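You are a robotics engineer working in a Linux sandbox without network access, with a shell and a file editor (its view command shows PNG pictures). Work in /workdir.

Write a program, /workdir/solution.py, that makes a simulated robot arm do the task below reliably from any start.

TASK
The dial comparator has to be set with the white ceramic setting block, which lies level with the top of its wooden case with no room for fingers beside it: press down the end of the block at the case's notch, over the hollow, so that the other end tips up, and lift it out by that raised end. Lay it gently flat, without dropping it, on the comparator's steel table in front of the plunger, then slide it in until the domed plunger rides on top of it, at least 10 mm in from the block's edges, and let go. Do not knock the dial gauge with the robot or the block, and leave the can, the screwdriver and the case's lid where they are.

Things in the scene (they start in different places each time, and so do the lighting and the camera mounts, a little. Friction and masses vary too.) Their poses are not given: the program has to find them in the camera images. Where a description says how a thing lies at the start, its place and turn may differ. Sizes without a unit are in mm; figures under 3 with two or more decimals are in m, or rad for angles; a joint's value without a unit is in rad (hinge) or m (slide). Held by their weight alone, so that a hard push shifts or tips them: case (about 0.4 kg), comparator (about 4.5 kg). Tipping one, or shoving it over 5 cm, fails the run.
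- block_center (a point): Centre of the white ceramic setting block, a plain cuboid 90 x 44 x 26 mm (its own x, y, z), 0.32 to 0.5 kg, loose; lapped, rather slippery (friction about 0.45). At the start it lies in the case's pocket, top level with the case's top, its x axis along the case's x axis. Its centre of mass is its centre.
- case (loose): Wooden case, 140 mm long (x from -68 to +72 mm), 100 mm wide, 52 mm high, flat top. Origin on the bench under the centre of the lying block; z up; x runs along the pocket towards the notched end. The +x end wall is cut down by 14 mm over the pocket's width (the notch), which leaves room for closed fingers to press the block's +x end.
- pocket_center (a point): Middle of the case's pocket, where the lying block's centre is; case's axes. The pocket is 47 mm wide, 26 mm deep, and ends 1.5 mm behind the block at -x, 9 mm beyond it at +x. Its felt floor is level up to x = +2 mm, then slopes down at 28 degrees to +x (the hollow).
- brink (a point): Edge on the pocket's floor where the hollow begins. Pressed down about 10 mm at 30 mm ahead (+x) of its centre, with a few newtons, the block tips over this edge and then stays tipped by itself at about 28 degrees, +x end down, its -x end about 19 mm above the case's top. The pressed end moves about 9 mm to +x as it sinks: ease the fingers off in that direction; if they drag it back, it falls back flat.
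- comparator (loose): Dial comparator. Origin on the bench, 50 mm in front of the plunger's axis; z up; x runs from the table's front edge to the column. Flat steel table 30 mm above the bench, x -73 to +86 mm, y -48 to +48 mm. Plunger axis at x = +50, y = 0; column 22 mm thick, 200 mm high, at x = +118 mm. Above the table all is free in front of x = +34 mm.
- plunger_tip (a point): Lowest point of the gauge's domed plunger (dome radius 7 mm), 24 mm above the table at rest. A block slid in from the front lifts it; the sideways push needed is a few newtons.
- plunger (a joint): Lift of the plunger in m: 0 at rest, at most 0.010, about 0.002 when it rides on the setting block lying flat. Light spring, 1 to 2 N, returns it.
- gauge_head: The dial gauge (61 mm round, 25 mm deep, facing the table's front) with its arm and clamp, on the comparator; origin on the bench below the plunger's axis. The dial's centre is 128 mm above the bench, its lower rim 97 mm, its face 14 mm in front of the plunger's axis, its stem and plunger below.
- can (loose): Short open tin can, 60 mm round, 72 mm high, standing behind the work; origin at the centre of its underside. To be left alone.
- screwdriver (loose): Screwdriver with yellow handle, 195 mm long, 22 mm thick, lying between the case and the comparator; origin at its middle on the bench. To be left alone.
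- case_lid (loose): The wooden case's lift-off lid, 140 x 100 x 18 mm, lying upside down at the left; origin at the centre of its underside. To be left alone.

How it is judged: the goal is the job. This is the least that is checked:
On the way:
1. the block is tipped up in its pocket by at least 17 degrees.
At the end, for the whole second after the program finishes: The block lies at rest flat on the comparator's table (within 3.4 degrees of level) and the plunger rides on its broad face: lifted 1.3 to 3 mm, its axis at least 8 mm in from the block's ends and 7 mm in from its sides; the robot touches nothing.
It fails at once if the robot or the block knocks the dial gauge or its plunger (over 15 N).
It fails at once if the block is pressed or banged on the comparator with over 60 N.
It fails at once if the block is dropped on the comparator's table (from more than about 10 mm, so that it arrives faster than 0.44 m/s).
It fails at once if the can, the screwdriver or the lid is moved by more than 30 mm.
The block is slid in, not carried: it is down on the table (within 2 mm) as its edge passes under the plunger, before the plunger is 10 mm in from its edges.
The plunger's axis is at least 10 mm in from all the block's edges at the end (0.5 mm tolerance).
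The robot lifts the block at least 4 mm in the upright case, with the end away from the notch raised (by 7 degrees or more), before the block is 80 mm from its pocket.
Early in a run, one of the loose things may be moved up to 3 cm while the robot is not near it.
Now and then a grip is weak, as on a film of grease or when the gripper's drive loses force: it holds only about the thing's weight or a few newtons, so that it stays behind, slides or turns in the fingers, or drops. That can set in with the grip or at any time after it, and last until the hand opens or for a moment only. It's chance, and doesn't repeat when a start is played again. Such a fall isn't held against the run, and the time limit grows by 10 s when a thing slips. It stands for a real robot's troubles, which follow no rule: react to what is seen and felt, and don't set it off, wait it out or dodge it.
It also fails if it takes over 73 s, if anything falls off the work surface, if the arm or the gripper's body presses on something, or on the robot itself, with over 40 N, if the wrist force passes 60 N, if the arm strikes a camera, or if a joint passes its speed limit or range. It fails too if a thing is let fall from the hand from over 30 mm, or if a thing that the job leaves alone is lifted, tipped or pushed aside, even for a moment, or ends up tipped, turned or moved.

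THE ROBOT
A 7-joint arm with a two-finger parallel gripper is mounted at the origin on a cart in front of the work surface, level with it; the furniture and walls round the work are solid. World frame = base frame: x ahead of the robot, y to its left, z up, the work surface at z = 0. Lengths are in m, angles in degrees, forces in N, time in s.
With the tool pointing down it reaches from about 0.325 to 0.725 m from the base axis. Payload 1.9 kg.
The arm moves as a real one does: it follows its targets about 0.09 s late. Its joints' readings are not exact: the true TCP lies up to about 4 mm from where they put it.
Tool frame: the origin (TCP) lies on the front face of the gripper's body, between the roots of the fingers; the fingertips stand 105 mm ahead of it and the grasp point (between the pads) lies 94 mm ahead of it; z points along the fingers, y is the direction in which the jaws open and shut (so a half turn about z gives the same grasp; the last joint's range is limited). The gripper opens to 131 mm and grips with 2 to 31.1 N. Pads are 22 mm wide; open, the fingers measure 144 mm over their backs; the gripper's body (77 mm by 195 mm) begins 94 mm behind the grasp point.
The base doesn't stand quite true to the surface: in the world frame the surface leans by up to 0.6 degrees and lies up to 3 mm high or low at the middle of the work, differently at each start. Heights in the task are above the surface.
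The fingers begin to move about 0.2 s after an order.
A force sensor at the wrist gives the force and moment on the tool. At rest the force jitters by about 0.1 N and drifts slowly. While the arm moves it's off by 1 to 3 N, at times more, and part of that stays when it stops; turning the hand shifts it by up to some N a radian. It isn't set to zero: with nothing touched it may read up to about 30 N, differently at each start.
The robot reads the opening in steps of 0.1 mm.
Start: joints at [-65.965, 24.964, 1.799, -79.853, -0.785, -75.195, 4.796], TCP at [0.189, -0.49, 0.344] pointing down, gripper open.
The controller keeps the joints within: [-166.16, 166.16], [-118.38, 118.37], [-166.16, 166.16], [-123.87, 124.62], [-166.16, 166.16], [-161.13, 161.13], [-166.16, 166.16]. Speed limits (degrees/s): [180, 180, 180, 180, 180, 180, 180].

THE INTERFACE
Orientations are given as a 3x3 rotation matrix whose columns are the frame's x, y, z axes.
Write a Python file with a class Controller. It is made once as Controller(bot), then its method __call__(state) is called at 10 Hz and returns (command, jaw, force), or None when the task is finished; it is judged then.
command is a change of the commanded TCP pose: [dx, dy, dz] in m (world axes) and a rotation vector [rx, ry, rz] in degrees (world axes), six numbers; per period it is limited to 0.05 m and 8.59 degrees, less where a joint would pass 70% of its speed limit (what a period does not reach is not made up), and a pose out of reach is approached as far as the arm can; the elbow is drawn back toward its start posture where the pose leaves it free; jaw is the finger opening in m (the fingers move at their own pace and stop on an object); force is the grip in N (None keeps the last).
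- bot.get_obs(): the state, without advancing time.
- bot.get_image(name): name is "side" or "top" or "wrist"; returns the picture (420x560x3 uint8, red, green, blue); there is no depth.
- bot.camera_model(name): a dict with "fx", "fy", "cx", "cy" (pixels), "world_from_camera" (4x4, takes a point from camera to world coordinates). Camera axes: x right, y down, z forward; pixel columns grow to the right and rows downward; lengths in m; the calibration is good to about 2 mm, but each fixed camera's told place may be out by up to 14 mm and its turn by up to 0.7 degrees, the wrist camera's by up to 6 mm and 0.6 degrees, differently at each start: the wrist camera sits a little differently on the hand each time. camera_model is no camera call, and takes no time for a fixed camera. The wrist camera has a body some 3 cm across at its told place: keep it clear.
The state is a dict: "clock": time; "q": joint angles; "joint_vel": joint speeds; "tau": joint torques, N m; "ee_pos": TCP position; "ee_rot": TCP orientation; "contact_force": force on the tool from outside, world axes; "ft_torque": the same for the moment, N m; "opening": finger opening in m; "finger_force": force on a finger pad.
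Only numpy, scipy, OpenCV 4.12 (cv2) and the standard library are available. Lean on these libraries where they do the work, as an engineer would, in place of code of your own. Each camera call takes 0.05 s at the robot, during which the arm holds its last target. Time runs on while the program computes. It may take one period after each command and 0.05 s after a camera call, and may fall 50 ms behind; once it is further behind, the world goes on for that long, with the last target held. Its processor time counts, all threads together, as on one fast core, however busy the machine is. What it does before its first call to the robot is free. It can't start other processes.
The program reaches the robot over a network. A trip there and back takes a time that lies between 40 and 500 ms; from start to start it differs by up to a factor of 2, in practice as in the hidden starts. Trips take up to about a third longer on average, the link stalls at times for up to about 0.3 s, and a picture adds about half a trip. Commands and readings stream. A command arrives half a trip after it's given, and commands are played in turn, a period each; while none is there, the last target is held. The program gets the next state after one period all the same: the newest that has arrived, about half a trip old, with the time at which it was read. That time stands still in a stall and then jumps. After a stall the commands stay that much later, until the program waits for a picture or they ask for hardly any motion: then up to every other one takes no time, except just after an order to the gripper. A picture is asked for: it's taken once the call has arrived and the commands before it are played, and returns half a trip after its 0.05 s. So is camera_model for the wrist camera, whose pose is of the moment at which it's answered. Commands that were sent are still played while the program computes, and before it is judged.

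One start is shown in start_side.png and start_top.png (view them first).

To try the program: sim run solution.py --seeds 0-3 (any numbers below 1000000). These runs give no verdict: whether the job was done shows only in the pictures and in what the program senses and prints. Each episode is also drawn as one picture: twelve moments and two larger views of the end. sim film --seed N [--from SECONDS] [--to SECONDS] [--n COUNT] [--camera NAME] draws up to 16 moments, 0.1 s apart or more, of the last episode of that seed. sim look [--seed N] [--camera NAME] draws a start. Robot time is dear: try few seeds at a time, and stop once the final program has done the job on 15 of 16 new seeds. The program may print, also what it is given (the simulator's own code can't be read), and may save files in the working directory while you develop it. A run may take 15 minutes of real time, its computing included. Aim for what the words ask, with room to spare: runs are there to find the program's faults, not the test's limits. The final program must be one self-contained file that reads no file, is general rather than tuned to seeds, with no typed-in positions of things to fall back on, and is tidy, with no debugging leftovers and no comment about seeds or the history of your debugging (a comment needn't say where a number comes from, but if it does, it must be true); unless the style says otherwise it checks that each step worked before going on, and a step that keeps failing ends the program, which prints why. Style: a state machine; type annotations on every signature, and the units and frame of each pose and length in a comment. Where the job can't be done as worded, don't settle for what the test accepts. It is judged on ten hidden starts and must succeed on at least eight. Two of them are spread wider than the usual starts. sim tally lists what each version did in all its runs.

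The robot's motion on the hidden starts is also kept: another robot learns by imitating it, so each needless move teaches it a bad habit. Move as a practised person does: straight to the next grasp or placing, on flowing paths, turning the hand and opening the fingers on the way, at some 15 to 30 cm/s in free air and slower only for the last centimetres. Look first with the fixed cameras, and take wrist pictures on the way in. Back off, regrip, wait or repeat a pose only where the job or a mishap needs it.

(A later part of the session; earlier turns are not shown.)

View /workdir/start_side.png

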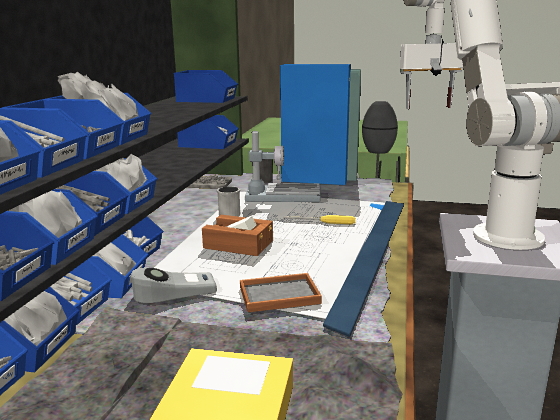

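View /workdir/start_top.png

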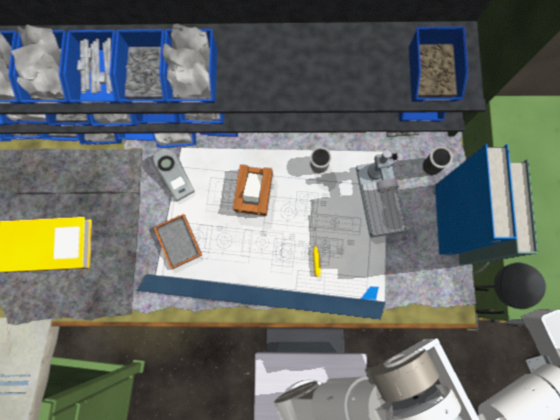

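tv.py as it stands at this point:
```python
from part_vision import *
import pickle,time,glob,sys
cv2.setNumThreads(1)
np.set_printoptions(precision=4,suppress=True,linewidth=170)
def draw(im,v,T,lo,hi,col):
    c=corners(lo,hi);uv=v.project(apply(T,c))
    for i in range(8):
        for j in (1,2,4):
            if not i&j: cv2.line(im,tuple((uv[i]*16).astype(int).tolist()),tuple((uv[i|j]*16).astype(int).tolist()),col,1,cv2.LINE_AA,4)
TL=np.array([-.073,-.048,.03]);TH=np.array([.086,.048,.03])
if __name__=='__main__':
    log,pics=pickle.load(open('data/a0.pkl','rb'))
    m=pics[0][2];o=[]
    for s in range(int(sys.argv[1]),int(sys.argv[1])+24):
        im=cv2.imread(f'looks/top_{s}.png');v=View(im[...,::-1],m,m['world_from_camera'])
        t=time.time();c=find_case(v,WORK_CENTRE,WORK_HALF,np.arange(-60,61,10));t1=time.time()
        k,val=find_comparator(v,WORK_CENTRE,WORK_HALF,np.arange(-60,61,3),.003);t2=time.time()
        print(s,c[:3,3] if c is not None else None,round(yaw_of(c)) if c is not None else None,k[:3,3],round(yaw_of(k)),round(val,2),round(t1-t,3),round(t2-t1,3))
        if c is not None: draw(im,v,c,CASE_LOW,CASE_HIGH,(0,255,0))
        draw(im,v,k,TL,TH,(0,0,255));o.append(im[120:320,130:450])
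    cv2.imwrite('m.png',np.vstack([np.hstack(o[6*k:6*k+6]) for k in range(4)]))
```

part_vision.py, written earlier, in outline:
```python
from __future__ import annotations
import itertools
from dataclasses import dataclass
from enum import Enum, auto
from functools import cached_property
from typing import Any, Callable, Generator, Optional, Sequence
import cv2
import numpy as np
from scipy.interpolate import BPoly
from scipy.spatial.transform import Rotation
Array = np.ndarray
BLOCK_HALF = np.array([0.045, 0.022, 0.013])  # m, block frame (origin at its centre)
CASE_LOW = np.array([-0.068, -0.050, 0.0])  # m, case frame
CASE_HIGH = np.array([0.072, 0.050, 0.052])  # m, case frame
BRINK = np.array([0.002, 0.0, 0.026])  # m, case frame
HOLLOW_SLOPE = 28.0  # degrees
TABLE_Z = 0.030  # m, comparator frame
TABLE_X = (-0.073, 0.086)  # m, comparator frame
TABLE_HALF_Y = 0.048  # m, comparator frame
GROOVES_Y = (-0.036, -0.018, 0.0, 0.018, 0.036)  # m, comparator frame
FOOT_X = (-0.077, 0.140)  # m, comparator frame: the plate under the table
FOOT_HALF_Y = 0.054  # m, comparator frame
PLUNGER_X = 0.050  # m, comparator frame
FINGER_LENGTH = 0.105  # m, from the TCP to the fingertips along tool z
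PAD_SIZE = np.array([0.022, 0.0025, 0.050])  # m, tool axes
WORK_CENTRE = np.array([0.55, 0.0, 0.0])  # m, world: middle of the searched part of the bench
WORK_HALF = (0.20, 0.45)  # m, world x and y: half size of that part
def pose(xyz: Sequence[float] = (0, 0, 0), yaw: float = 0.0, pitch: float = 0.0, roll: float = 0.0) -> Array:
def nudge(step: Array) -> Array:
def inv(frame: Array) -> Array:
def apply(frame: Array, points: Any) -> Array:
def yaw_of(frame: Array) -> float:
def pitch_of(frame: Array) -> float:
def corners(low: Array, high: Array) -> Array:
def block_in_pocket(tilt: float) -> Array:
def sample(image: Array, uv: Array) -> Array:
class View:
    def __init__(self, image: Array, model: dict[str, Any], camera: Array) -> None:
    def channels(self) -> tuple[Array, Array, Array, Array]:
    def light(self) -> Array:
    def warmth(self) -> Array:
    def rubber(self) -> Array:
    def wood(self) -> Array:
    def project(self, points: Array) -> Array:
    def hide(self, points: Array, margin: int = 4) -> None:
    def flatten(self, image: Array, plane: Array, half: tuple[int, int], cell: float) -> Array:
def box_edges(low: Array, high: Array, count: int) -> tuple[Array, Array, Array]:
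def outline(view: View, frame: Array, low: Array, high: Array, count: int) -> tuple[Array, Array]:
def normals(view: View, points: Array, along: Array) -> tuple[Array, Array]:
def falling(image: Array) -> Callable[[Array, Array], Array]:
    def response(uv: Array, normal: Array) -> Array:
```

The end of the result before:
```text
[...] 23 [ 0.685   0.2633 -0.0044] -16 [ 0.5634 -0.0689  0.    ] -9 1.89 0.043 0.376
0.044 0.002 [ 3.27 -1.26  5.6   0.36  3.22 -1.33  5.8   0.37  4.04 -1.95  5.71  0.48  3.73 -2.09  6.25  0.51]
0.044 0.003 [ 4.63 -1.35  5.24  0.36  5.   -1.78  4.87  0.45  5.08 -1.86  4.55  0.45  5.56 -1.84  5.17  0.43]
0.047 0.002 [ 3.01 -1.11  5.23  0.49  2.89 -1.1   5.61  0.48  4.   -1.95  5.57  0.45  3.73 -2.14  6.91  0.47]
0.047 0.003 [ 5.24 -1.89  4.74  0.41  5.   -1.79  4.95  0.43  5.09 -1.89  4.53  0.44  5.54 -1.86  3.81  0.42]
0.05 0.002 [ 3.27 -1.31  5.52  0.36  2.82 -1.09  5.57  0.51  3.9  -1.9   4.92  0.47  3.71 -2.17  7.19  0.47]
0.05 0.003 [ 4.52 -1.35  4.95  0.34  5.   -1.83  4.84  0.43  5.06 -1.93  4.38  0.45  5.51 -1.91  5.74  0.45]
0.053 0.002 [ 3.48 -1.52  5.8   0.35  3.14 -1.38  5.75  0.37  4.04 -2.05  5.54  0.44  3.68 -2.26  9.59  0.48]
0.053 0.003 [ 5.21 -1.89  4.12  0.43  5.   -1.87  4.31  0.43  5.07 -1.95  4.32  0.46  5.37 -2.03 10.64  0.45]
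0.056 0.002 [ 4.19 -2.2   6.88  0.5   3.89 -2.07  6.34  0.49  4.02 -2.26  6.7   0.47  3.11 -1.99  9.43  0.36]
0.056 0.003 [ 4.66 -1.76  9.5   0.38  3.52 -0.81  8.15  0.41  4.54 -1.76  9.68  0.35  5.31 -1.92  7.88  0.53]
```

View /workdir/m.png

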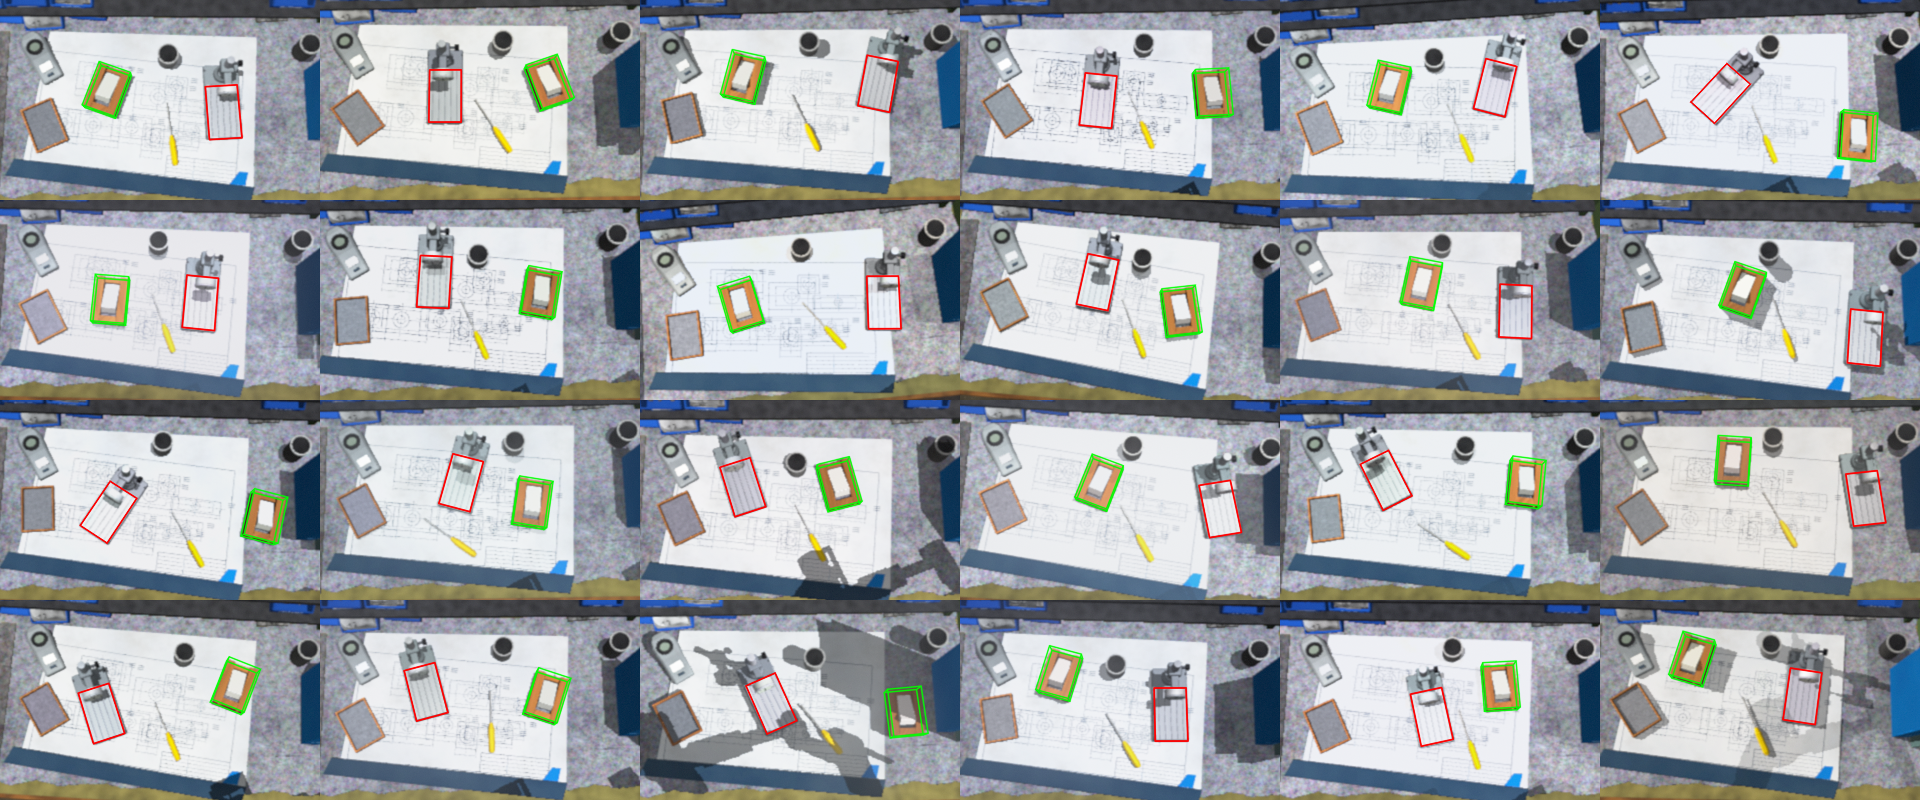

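```bash
cd /workdir; cat > tw.py <<'E'
from tv import *
import part_vision as pv
log,pics=pickle.load(open('data/a0.pkl','rb'))
def tool(o):
    T=np.eye(4);T[:3,:3]=o['ee_rot'];T[:3,3]=o['ee_pos'];return T
out=[]
for i in (2,12):
    _,im,m,o=pics[i];v=View(im,m,m['world_from_camera']);M,sh=calibrate_mount(v,tool(o),o['opening'])
    print((M[:3,3]-(inv(tool(o))@v.camera)[:3,3])*1e3,sh)
    v.camera=tool(o)@M
    d=cv2.resize(np.dstack([v.rubber*255,v.wood*255,im[...,0]]).astype(np.uint8),None,fx=3,fy=3)
    for lo,hi in pad_boxes(o['opening']):
        p,a=outline(v,tool(o),lo,hi,16);uv,n=normals(v,apply(tool(o),p),a@tool(o)[:3,:3].T)
        for u,k in zip(uv*3+1,n): cv2.circle(d,u.astype(int).tolist(),2,(255,255,255),-1);cv2.line(d,u.astype(int).tolist(),(u+12*k).astype(int).tolist(),(0,255,255))
    out.append(d[700:])
cv2.imwrite('m.png',np.vstack(out))
E
python3 tw.py
```

View /workdir/m.png

```text
[ 3.7893 -1.2414  5.2575] 0.34
[ 4.6059 -2.0441  5.9215] 0.51
```

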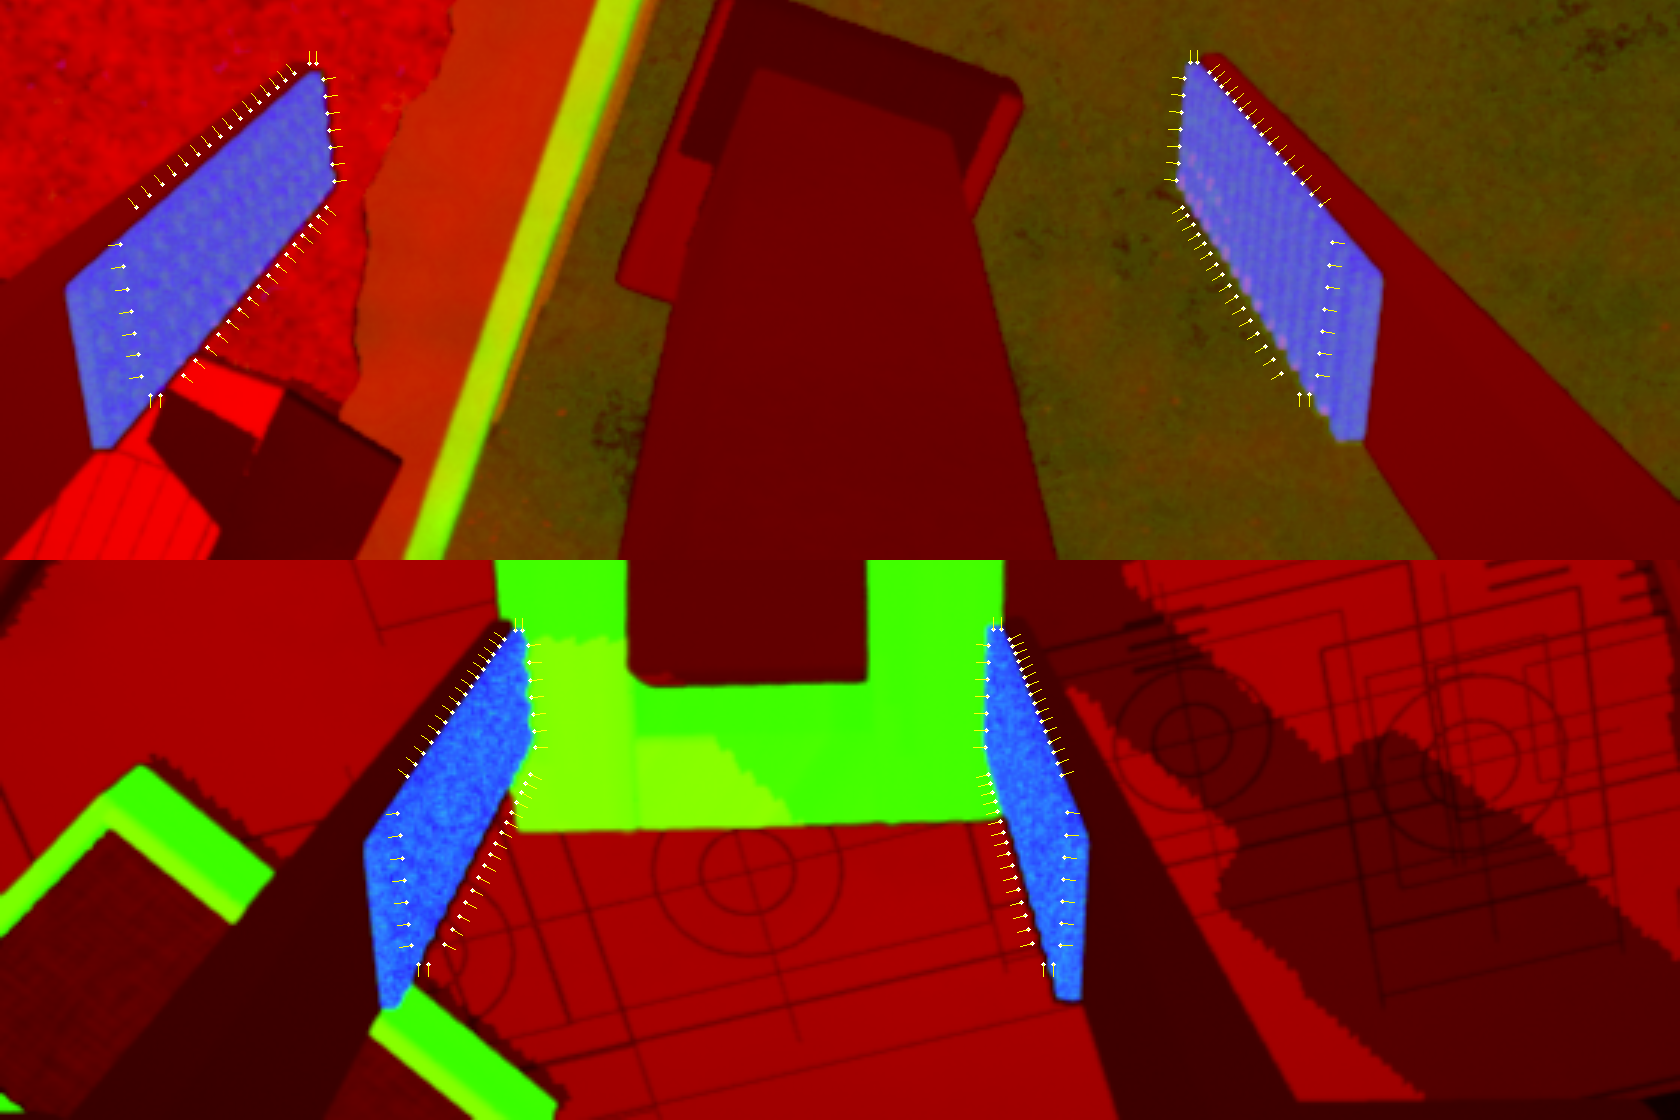

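```bash
cd /workdir; cat > tw.py <<'E'
from tv import *
import part_vision as pv
log,pics=pickle.load(open('data/a0.pkl','rb'))
def tool(o):
    T=np.eye(4);T[:3,:3]=o['ee_rot'];T[:3,3]=o['ee_pos'];return T
for W in (.020,.021,.022):
 for L in (.058,.06,.062):
  for th in (.002,.003):
    pv.PAD_SIZE[:]=W,th,L;r=[]
    for i in (2,4,9,12):
        _,im,m,o=pics[i];v=View(im,m,m['world_from_camera']);M,sh=calibrate_mount(v,tool(o),o['opening'])
        r+=list((M[:3,3]-(inv(tool(o))@v.camera)[:3,3])*1e3)+[sh]
    print(W,L,th,np.round(r,2))
for i in (8,9,10,11,12):
    _,im,m,o=pics[i];v=View(im,m,m['world_from_camera']);c=find_case(v,np.array([.58,.21,0]),(.05,.05),np.arange(-30,-9,5));print(i,c[:3,3],yaw_of(c),v.camera[:3,3])
E
python3 tw.py
```

```text
0.02 0.058 0.002 [ 2.96 -1.94  9.11  0.77  2.88 -1.95  9.12  0.82  2.92 -1.98  9.3   0.83  2.4  -2.16  9.42  0.75]
0.02 0.058 0.003 [ 3.83 -1.82  7.46  0.69  3.66 -1.87  7.55  0.73  3.68 -1.81  7.63  0.68  4.31 -1.99  6.67  0.64]
0.02 0.06 0.002 [ 2.97 -1.87  7.    0.83  2.9  -1.81  6.93  0.89  2.94 -1.98  7.28  0.9   2.53 -2.22  7.52  0.74]
0.02 0.06 0.003 [ 3.77 -1.84  5.42  0.63  3.66 -1.86  5.51  0.72  3.61 -1.83  5.67  0.72  4.28 -1.99  4.64  0.63]
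0.02 0.062 0.002 [ 2.93 -1.85  4.91  0.75  2.89 -1.85  4.96  0.83  2.97 -2.02  5.3   0.93  2.58 -2.28  5.54  0.74]
0.02 0.062 0.003 [ 3.9  -1.84  3.45  0.7   3.77 -1.9   3.56  0.71  3.83 -1.82  3.73  0.66  4.37 -1.99  2.75  0.63]
0.021 0.058 0.002 [ 3.   -1.85  8.98  0.51  2.69 -1.63  8.72  0.59  2.78 -1.88  9.32  0.66  2.58 -2.03  8.99  0.59]
0.021 0.058 0.003 [ 4.11 -1.74  7.48  0.45  3.97 -1.81  7.61  0.51  3.92 -1.72  7.65  0.39  4.58 -1.89  6.49  0.64]
0.021 0.06 0.002 [ 3.05 -1.87  7.    0.56  2.83 -1.71  6.82  0.58  3.   -1.89  7.33  0.61  3.02 -2.24  7.52  0.71]
0.021 0.06 0.003 [ 4.14 -1.76  5.46  0.47  4.16 -1.85  5.63  0.59  3.96 -1.76  5.61  0.48  4.64 -1.93  4.53  0.64]
0.021 0.062 0.002 [ 3.16 -1.94  5.02  0.5   2.78 -1.69  4.78  0.66  3.08 -1.98  5.36  0.58  3.18 -2.35  5.75  0.68]
0.021 0.062 0.003 [ 4.54 -1.84  3.47  0.58  4.37 -1.9   3.6   0.58  4.41 -1.81  3.72  0.54  4.88 -1.99  2.77  0.6 ]
0.022 0.058 0.002 [ 4.02 -1.98  9.08  0.57  3.64 -1.99  9.26  0.61  3.66 -1.94  9.3   0.43  3.46 -2.19  9.36  0.62]
0.022 0.058 0.003 [ 5.17 -1.88  7.38  0.55  4.94 -1.91  7.56  0.51  4.67 -1.79  7.67  0.45  5.1  -1.86  6.38  0.59]
0.022 0.06 0.002 [ 4.15 -2.02  7.21  0.58  3.91 -2.05  7.29  0.62  3.95 -1.99  7.29  0.55  3.64 -2.31  7.74  0.64]
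0.022 0.06 0.003 [ 5.18 -1.86  5.52  0.51  4.97 -1.93  5.65  0.5   5.   -1.86  5.67  0.57  5.41 -2.04  4.8   0.55]
0.022 0.062 0.002 [ 4.17 -2.01  5.18  0.51  3.94 -2.06  5.3   0.55  4.02 -2.03  5.33  0.58  3.7  -2.36  5.85  0.58]
0.022 0.062 0.003 [ 5.19 -1.85  3.51  0.54  4.98 -1.92  3.62  0.53  5.04 -1.83  3.73  0.56  5.44 -2.    2.81  0.56]
Traceback (most recent call last):
  File "/workdir/tw.py", line 15, in <module>
    _,im,m,o=pics[i];v=View(im,m,m['world_from_camera']);c=find_case(v,np.array([.58,.21,0]),(.05,.05),np.arange(-30,-9,5));print(i,c[:3,3],yaw_of(c),v.camera[:3,3])
                                                                                                                                    ~^^^^^^
TypeError: 'NoneType' object is not subscriptable
```

```bash
cd /workdir; sed -i 's/^PAD_SIZE = .*/PAD_SIZE = np.array([0.020, 0.002, 0.062])  # m, tool axes: the red part as pictures show it/' part_vision.py; cat > tw.py <<'E'
from tv import *
import part_vision as pv
log,pics=pickle.load(open('data/a0.pkl','rb'))
def tool(o):
    T=np.eye(4);T[:3,:3]=o['ee_rot'];T[:3,3]=o['ee_pos'];return T
_,im,m,o=pics[2];v=View(im,m,m['world_from_camera']);M,sh=calibrate_mount(v,tool(o),o['opening'])
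out=[]
for i in (9,10,11,12):
    _,im,m,o=pics[i];v=View(im,m,tool(o)@M);t=time.time();c=find_case(v,np.array([.58,.21,0]),(.05,.05),np.arange(-30,-9,5));print(i,c[:3,3],yaw_of(c),v.camera[:3,3],time.time()-t)
    d=im.copy();draw(d,v,c,CASE_LOW,CASE_HIGH,(0,255,0));draw(d,v,c@block_in_pocket(28),-BLOCK_HALF,BLOCK_HALF,(0,0,255));out.append(cv2.resize(d[60:340,130:370],None,fx=2,fy=2))
o2=[]
for i in (3,4,5,6,7):
    _,im,m,o=pics[i];v=View(im,m,tool(o)@M);t=time.time();c,val=find_comparator(v,np.array([.53,-.12,0]),(.04,.04),np.arange(-3,9,1.5),.001);print(i,c[:3,3],yaw_of(c),val,time.time()-t)
    d=im.copy();draw(d,v,c,TL,TH,(255,0,0));o2.append(cv2.resize(d,(384,288)))
cv2.imwrite('m.png',np.vstack([np.hstack(out),np.hstack(o2)])[...,::-1])
E
python3 tw.py
```

View /workdir/m.png

```text
9 [ 0.575   0.2201 -0.0054] -19.211419532232135 [0.6256 0.1836 0.3792] 0.00946354866027832
10 [ 0.5747  0.2197 -0.0051] -19.188266672259367 [0.6257 0.1837 0.3194] 0.00851750373840332
11 [ 0.5745  0.2195 -0.0047] -19.157329280747053 [0.6257 0.1837 0.2742] 0.007990837097167969
12 [ 0.5745  0.2194 -0.0048] -18.93240943309232 [0.6256 0.1837 0.2742] 0.008651018142700195
3 [ 0.5176 -0.1433  0.    ] 1.5000000000000002 2.8775479793548584 0.04721474647521973
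4 [ 0.5166 -0.1444  0.    ] 1.5000000000000002 2.8083951473236084 0.049671173095703125
5 [ 0.5157 -0.1454  0.    ] 1.5000000000000002 2.925870180130005 0.046295881271362305
6 [ 0.5107 -0.1455  0.    ] 1.5000000000000002 2.57358455657959 0.04897141456604004
7 [ 0.5127 -0.1455  0.    ] 1.5000000000000002 3.1020901203155518 0.05058431625366211
```

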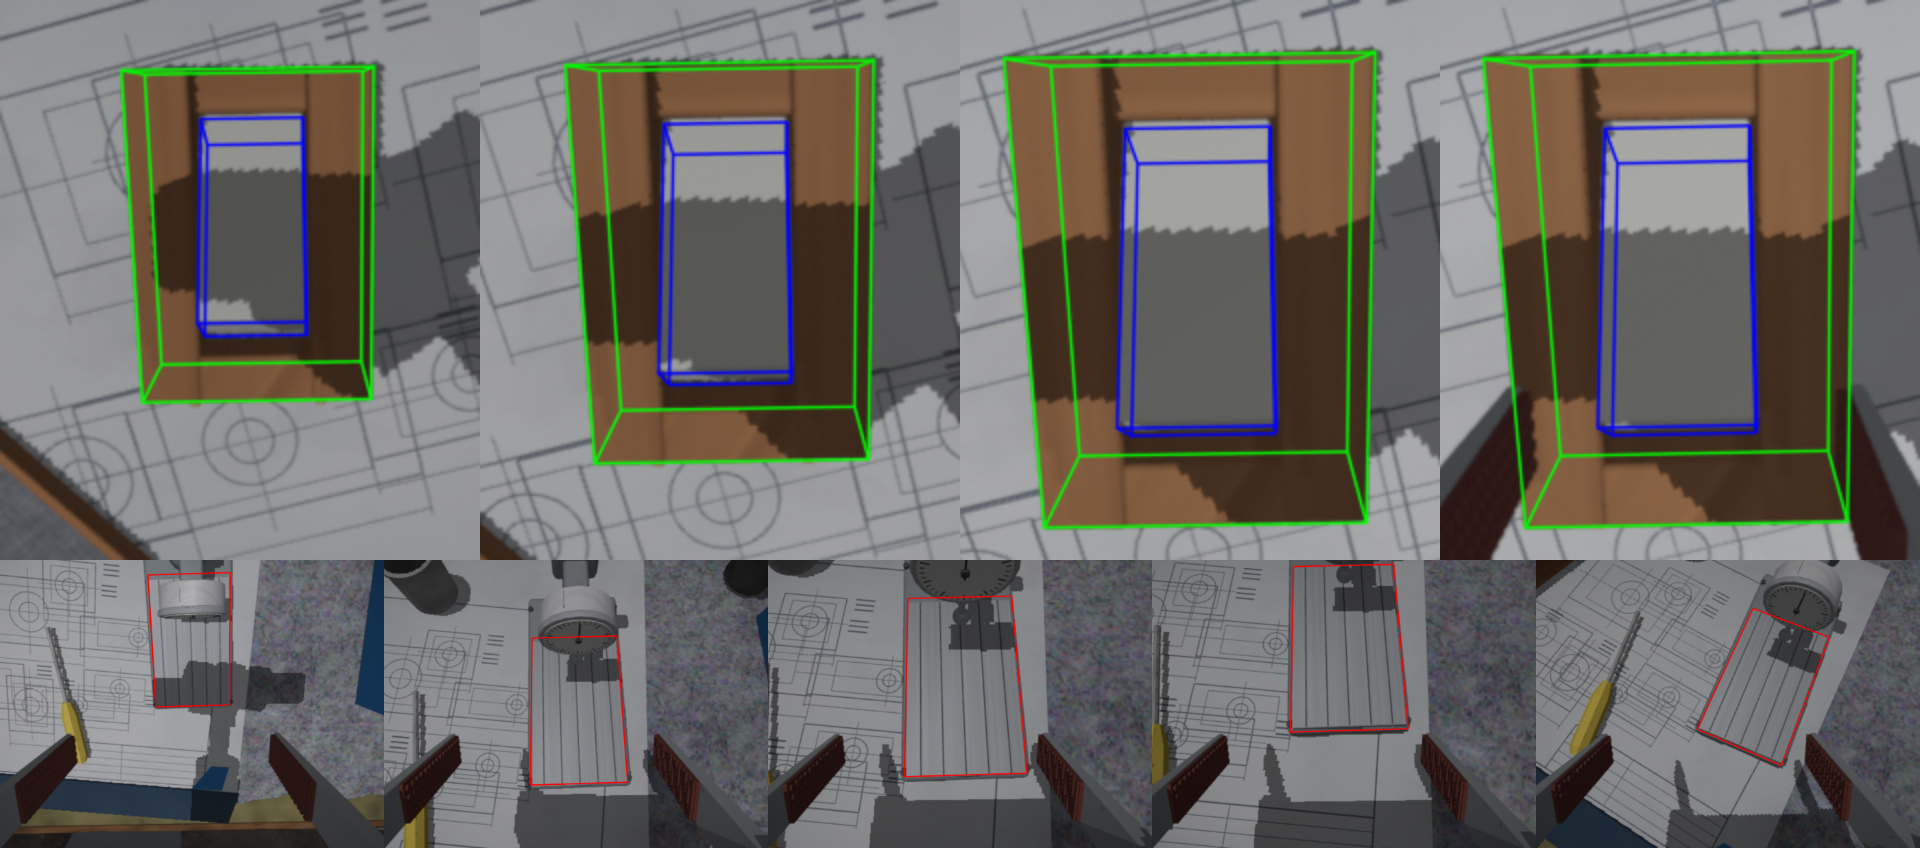

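```bash
cd /workdir; cat > part_arm.py <<'E'


# ---------------------------------------------------------------- the arm
# "Hand" poses (m, world) have their origin between the fingertips, y along the jaws and z up the fingers.
PERIOD = 0.1  # s
TOOL_IN_HAND = pose((0, 0, FINGER_LENGTH), roll=180)
FREE_SPEED = 0.28  # m/s
ACCELERATION = 0.7  # m/s^2
TURN_RADIUS = 0.28  # m of path that a radian of turning counts as
HOLD = np.zeros(6)

Steps = Generator[Array, None, Any]


class Arm:
    """Streams the hand along smooth paths, and gives the senses in the hand's terms."""

    def __init__(self, bot: Any) -> None:
        self.bot = bot
        self.state: dict[str, Any] = bot.get_obs()
        self.target = self.hand  # m, world: where the hand has been sent
        self.jaw: float = self.state["opening"]  # m
        self.grip = 31.0  # N
        self.lens = bot.camera_model("wrist")
        self.mount = inv(self.tool) @ self.lens["world_from_camera"]  # m, tool frame: the wrist camera

    @property
    def tool(self) -> Array:
        """Measured TCP pose (m, world)."""
        out = np.eye(4)
        out[:3, :3], out[:3, 3] = self.state["ee_rot"], self.state["ee_pos"]
        return out

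    @property
    def hand(self) -> Array:
        """Measured hand pose (m, world)."""
        return self.tool @ inv(TOOL_IN_HAND)

    @property
    def force(self) -> Array:
        """Wrist force (N, world axes), with the sensor's unknown offset."""
        return np.asarray(self.state["contact_force"], float)

    def step(self, goal: Array) -> Array:
        """The command that sends the hand to `goal` (m, world)."""
        old, new = self.target @ TOOL_IN_HAND, goal @ TOOL_IN_HAND
        self.target = goal
        turn = Rotation.from_matrix(new[:3, :3] @ old[:3, :3].T).as_rotvec(degrees=True)
        return np.r_[new[:3, 3] - old[:3, 3], turn]

    def path(self, goal: Array, via: Sequence[Array], speed: float, arrive: float,
             turn: tuple[float, float]) -> list[Array]:
        """Hand poses (m, world), a period apart, on a Bezier curve to `goal` shaped by `via` (m, world).

        The speed (m/s) rises to `speed` and falls to `arrive`; the hand turns during the share `turn` of the way.
        """
        start = self.target
        curve = BPoly(np.array([start[:3, 3], *via, goal[:3, 3]])[:, None], [0, 1])(np.linspace(0, 1, 200))
        rotation = Rotation.from_matrix(goal[:3, :3] @ start[:3, :3].T).as_rotvec()
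        gaps = np.linalg.norm(np.diff(curve, axis=0), axis=1) + 1e-7
        turned = np.clip((np.r_[0, np.cumsum(gaps)] / gaps.sum() - turn[0]) / (turn[1] - turn[0]), 0, 1)
        turned = 0.5 * turned + 0.5 * turned ** 2 * (3 - 2 * turned)
        gaps = np.maximum(gaps, np.diff(turned) * np.linalg.norm(rotation) * TURN_RADIUS)
        way = np.cumsum(gaps) - gaps / 2
        speeds = np.minimum(speed, np.sqrt(np.minimum(2 * ACCELERATION * way,
                                                      2 * ACCELERATION * (gaps.sum() - way) + arrive ** 2)))
        times = np.r_[0, np.cumsum(gaps / speeds)]
        ticks = np.linspace(0, times[-1], int(np.ceil(times[-1] / PERIOD)) + 1)[1:]
        index = np.interp(ticks, times, np.arange(len(times)))
        index = (np.r_[0, index] + np.r_[index, index[-1]]) / 2
        poses = []
        for at in index:
            frame = np.eye(4)
            share = np.interp(at, np.arange(len(times)), turned)
            frame[:3, :3] = Rotation.from_rotvec(rotation * share).as_matrix() @ start[:3, :3]
            frame[:3, 3] = [np.interp(at, np.arange(len(times)), column) for column in curve.T]
            poses.append(frame)
        return poses

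    def glide(self, goal: Array, via: Sequence[Array] = (), speed: float = FREE_SPEED, arrive: float = 0.0,
              turn: tuple[float, float] = (0.0, 1.0), stop: Optional[Callable[[], bool]] = None) -> Steps:
        """Follow `path`; returns False if `stop` cut the move short."""
        for frame in self.path(goal, via, speed, arrive, turn):
            if stop is not None and stop():
                return False
            yield self.step(frame)
        return True

    def wait(self, periods: int) -> Steps:
        for _ in range(periods):
            yield HOLD

    def look_fixed(self, name: str) -> View:
        model = self.bot.camera_model(name)
        return View(self.bot.get_image(name), model, np.asarray(model["world_from_camera"]))

    def look_wrist(self) -> View:
        """A wrist picture, taken with the arm at rest; the fingers are masked out."""
        image = self.bot.get_image("wrist")
        self.state = self.bot.get_obs()
        view = View(image, self.lens, self.tool @ self.mount)
        for side in (-1, 1):
            inner = side * self.state["opening"] / 2
            tip = corners(np.array([-0.011, inner, 0.0]), np.array([0.011, inner + side * 0.007, 0.0]))
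            root = corners(np.array([-0.013, inner, 0.1]), np.array([0.013, inner + side * 0.014, 0.1]))
            view.hide(apply(self.hand, np.vstack([tip, root])), 2)
        return view
E
cat > exp1.py <<'E'

import pickle
np.set_printoptions(precision=4,suppress=True,linewidth=170)
class Controller:
    def __init__(s,bot):
        s.a=Arm(bot);s.g=s.script();s.log=[];s.pics=[];s.ph=''
        s.tag='%04d'%(int(abs(s.a.force[0])*1e4)%10000);print('tag',s.tag)
    def __call__(s,st):
        s.a.state=st;c=next(s.g,None)
        s.log.append(dict(st,target=s.a.target,hand=s.a.hand,ph=s.ph))
        if c is None:
            pickle.dump((s.log,s.pics),open(f'data/{s.tag}.pkl','wb'));return None
        return c,s.a.jaw,s.a.grip
    def pic(s,n='wrist'):
        v=s.a.look_wrist() if n=='wrist' else s.a.look_fixed(n)
        s.pics.append((n,v.image,v.matrix,v.camera,s.a.hand,s.a.state['opening'],s.ph));return v
    def script(s):
        a=s.a
        top=s.pic('top');w=s.pic();w.clear[:]=1
        M,sh=calibrate_mount(w,a.tool,a.state['opening']);print('mount',(M-a.mount)[:3,3],sh);a.mount=M
        case=find_case(top,WORK_CENTRE,WORK_HALF,np.arange(-60,61,10));case[2,3]=0
        comp,_=find_comparator(top,WORK_CENTRE,WORK_HALF,np.arange(-60,61,3),.003)
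        g=case@pose((-.03,0,.14));a.jaw=.07;s.ph='fly'
        yield from a.glide(g,[np.array([.25,-.27,.3]),g[:3,3]+[-.08,0,.1]])
        yield HOLD
        v=s.pic();print('resync',(a.hand-a.target)[:3,3]);a.target=a.hand
        c=find_case(v,case[:3,3],(.05,.05),yaw_of(case)+np.arange(-12,13,6));print('case',case[:3,3],c[:3,3],yaw_of(c))
        comp[:3,3]+=c[:3,3]-case[:3,3]
        s.ph='down';PH=12
        g=c@pose((-.023,0,.052+.011*np.sin(np.radians(PH))+.006),pitch=PH)
        yield from a.glide(g,[g[:3,3]+[0,0,.04]],speed=.2)
        yield from a.wait(2)
        f0=a.force;s.ph='touch'
        while a.force[2]-f0[2]<4: yield a.step(pose((0,0,-.0006))@a.target)
        yield from a.wait(4)
        print('touch',(inv(c)@a.hand)[2,3]-.052-.011*np.sin(np.radians(PH)),a.force-f0)
        while a.force[2]-f0[2]>1: yield a.step(pose((0,0,.0003))@a.target)
        print('off',(inv(c)@a.hand)[2,3]-.052-.011*np.sin(np.radians(PH)),a.force-f0)
        a.jaw=.03;s.ph='close'
        yield from a.wait(7)
        held=inv(a.hand)@c@block_in_pocket(28)@pose((.002,0,0));s.pic()
        s.ph='lift';up=a.target[:3,3]+[0,0,.12]
        g=comp@pose((-.035,0,.095),pitch=3)@inv(held)
        yield from a.glide(g,[up,up,g[:3,3]+[-.03,0,.03]],turn=(.2,1),speed=.25)
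        yield HOLD
        v=s.pic();v.hide(apply(a.hand@held,corners(-BLOCK_HALF,BLOCK_HALF)),8)
        k,val=find_comparator(v,comp[:3,3],(.04,.04),yaw_of(comp)+np.arange(-6,6.1,1.5),.001);print('comp',comp[:3,3],k[:3,3],val,a.state['q'])
        s.ph='lay'
        yield from a.glide(k@pose((-.017,0,.043+.012),pitch=3)@inv(held),speed=.15)
        yield from a.wait(2);s.pic()
        f1=a.force;s.ph='t2'
        while a.force[2]-f1[2]<10: yield a.step(pose((0,0,-.0006))@a.target)
        yield from a.wait(3)
        while a.force[2]-f1[2]>6: yield a.step(pose((0,0,.0002))@a.target)
        s.pic();s.ph='slide'
        yield from a.glide(pose(k[:3,0]*.044)@a.target,speed=.03)
        yield from a.wait(2);s.pic();a.jaw=.07;s.ph='open'
        yield from a.wait(5)
        yield from a.glide(pose(k[:3,:3]@[-.03,0,.06])@a.target)
        yield HOLD
        s.pic();s.pic('top');s.pic('side')
E
cat part_vision.py part_arm.py exp1.py > probe.py; sim run probe.py --seeds 0-1
```

```text
seed 0: ran (21.04 s, 0.45 s of it while the program computed)
  peaks (forces smoothed over 0.04 s; joint_speed as a share of its limit): {'wrist_N': 11.23, 'joint_speed': 0.35}
  printed:
    tag 2463
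    mount [ 0.0029 -0.0018  0.0049] 0.75
    resync [-0.0005 -0.0005  0.0055]
    case [0.5887 0.2174 0.    ] [ 0.5751  0.2207 -0.0044] -19.089272256160424
    touch 0.005350984755697123 [-1.4549 -0.9032  7.3674]
    off 0.005699068320034408 [ 0.2755 -0.4709  0.6174]
    comp [ 0.5013 -0.1277 -0.0044] [ 0.5167 -0.1443 -0.0044] 1.4482831954956055 [ -14.3868   18.591    -0.9828 -117.1152    8.1192  -32.1722  -24.7578]
seed 1: ran (19.67 s, 0.35 s of it while the program computed)
  peaks (forces smoothed over 0.04 s; joint_speed as a share of its limit): {'wrist_N': 11.45, 'joint_speed': 0.32}
  printed:
    tag 7957
    mount [0.0021 0.0038 0.0041] 0.9456521739130435
    resync [-0.0009 -0.0008  0.001 ]
    case [ 0.5608 -0.1548  0.    ] [ 0.5705 -0.1693 -0.0078] 18.433622628894323
    touch 0.00516258105667079 [-1.1344  1.0497  7.0998]
    off 0.005408057470268073 [-0.0835 -0.3197  0.8869]
    comp [ 0.5327  0.1415 -0.0078] [ 0.5577  0.1315 -0.0078] 1.2799321413040161 [  30.4878   23.7408   -6.519  -112.9617   -5.1322  -31.7363   28.971 ]
seed 0 drawn, picture: /workdir/pics/film_4_0.png
seed 1 drawn, picture: /workdir/pics/film_4_1.png
2 run
```

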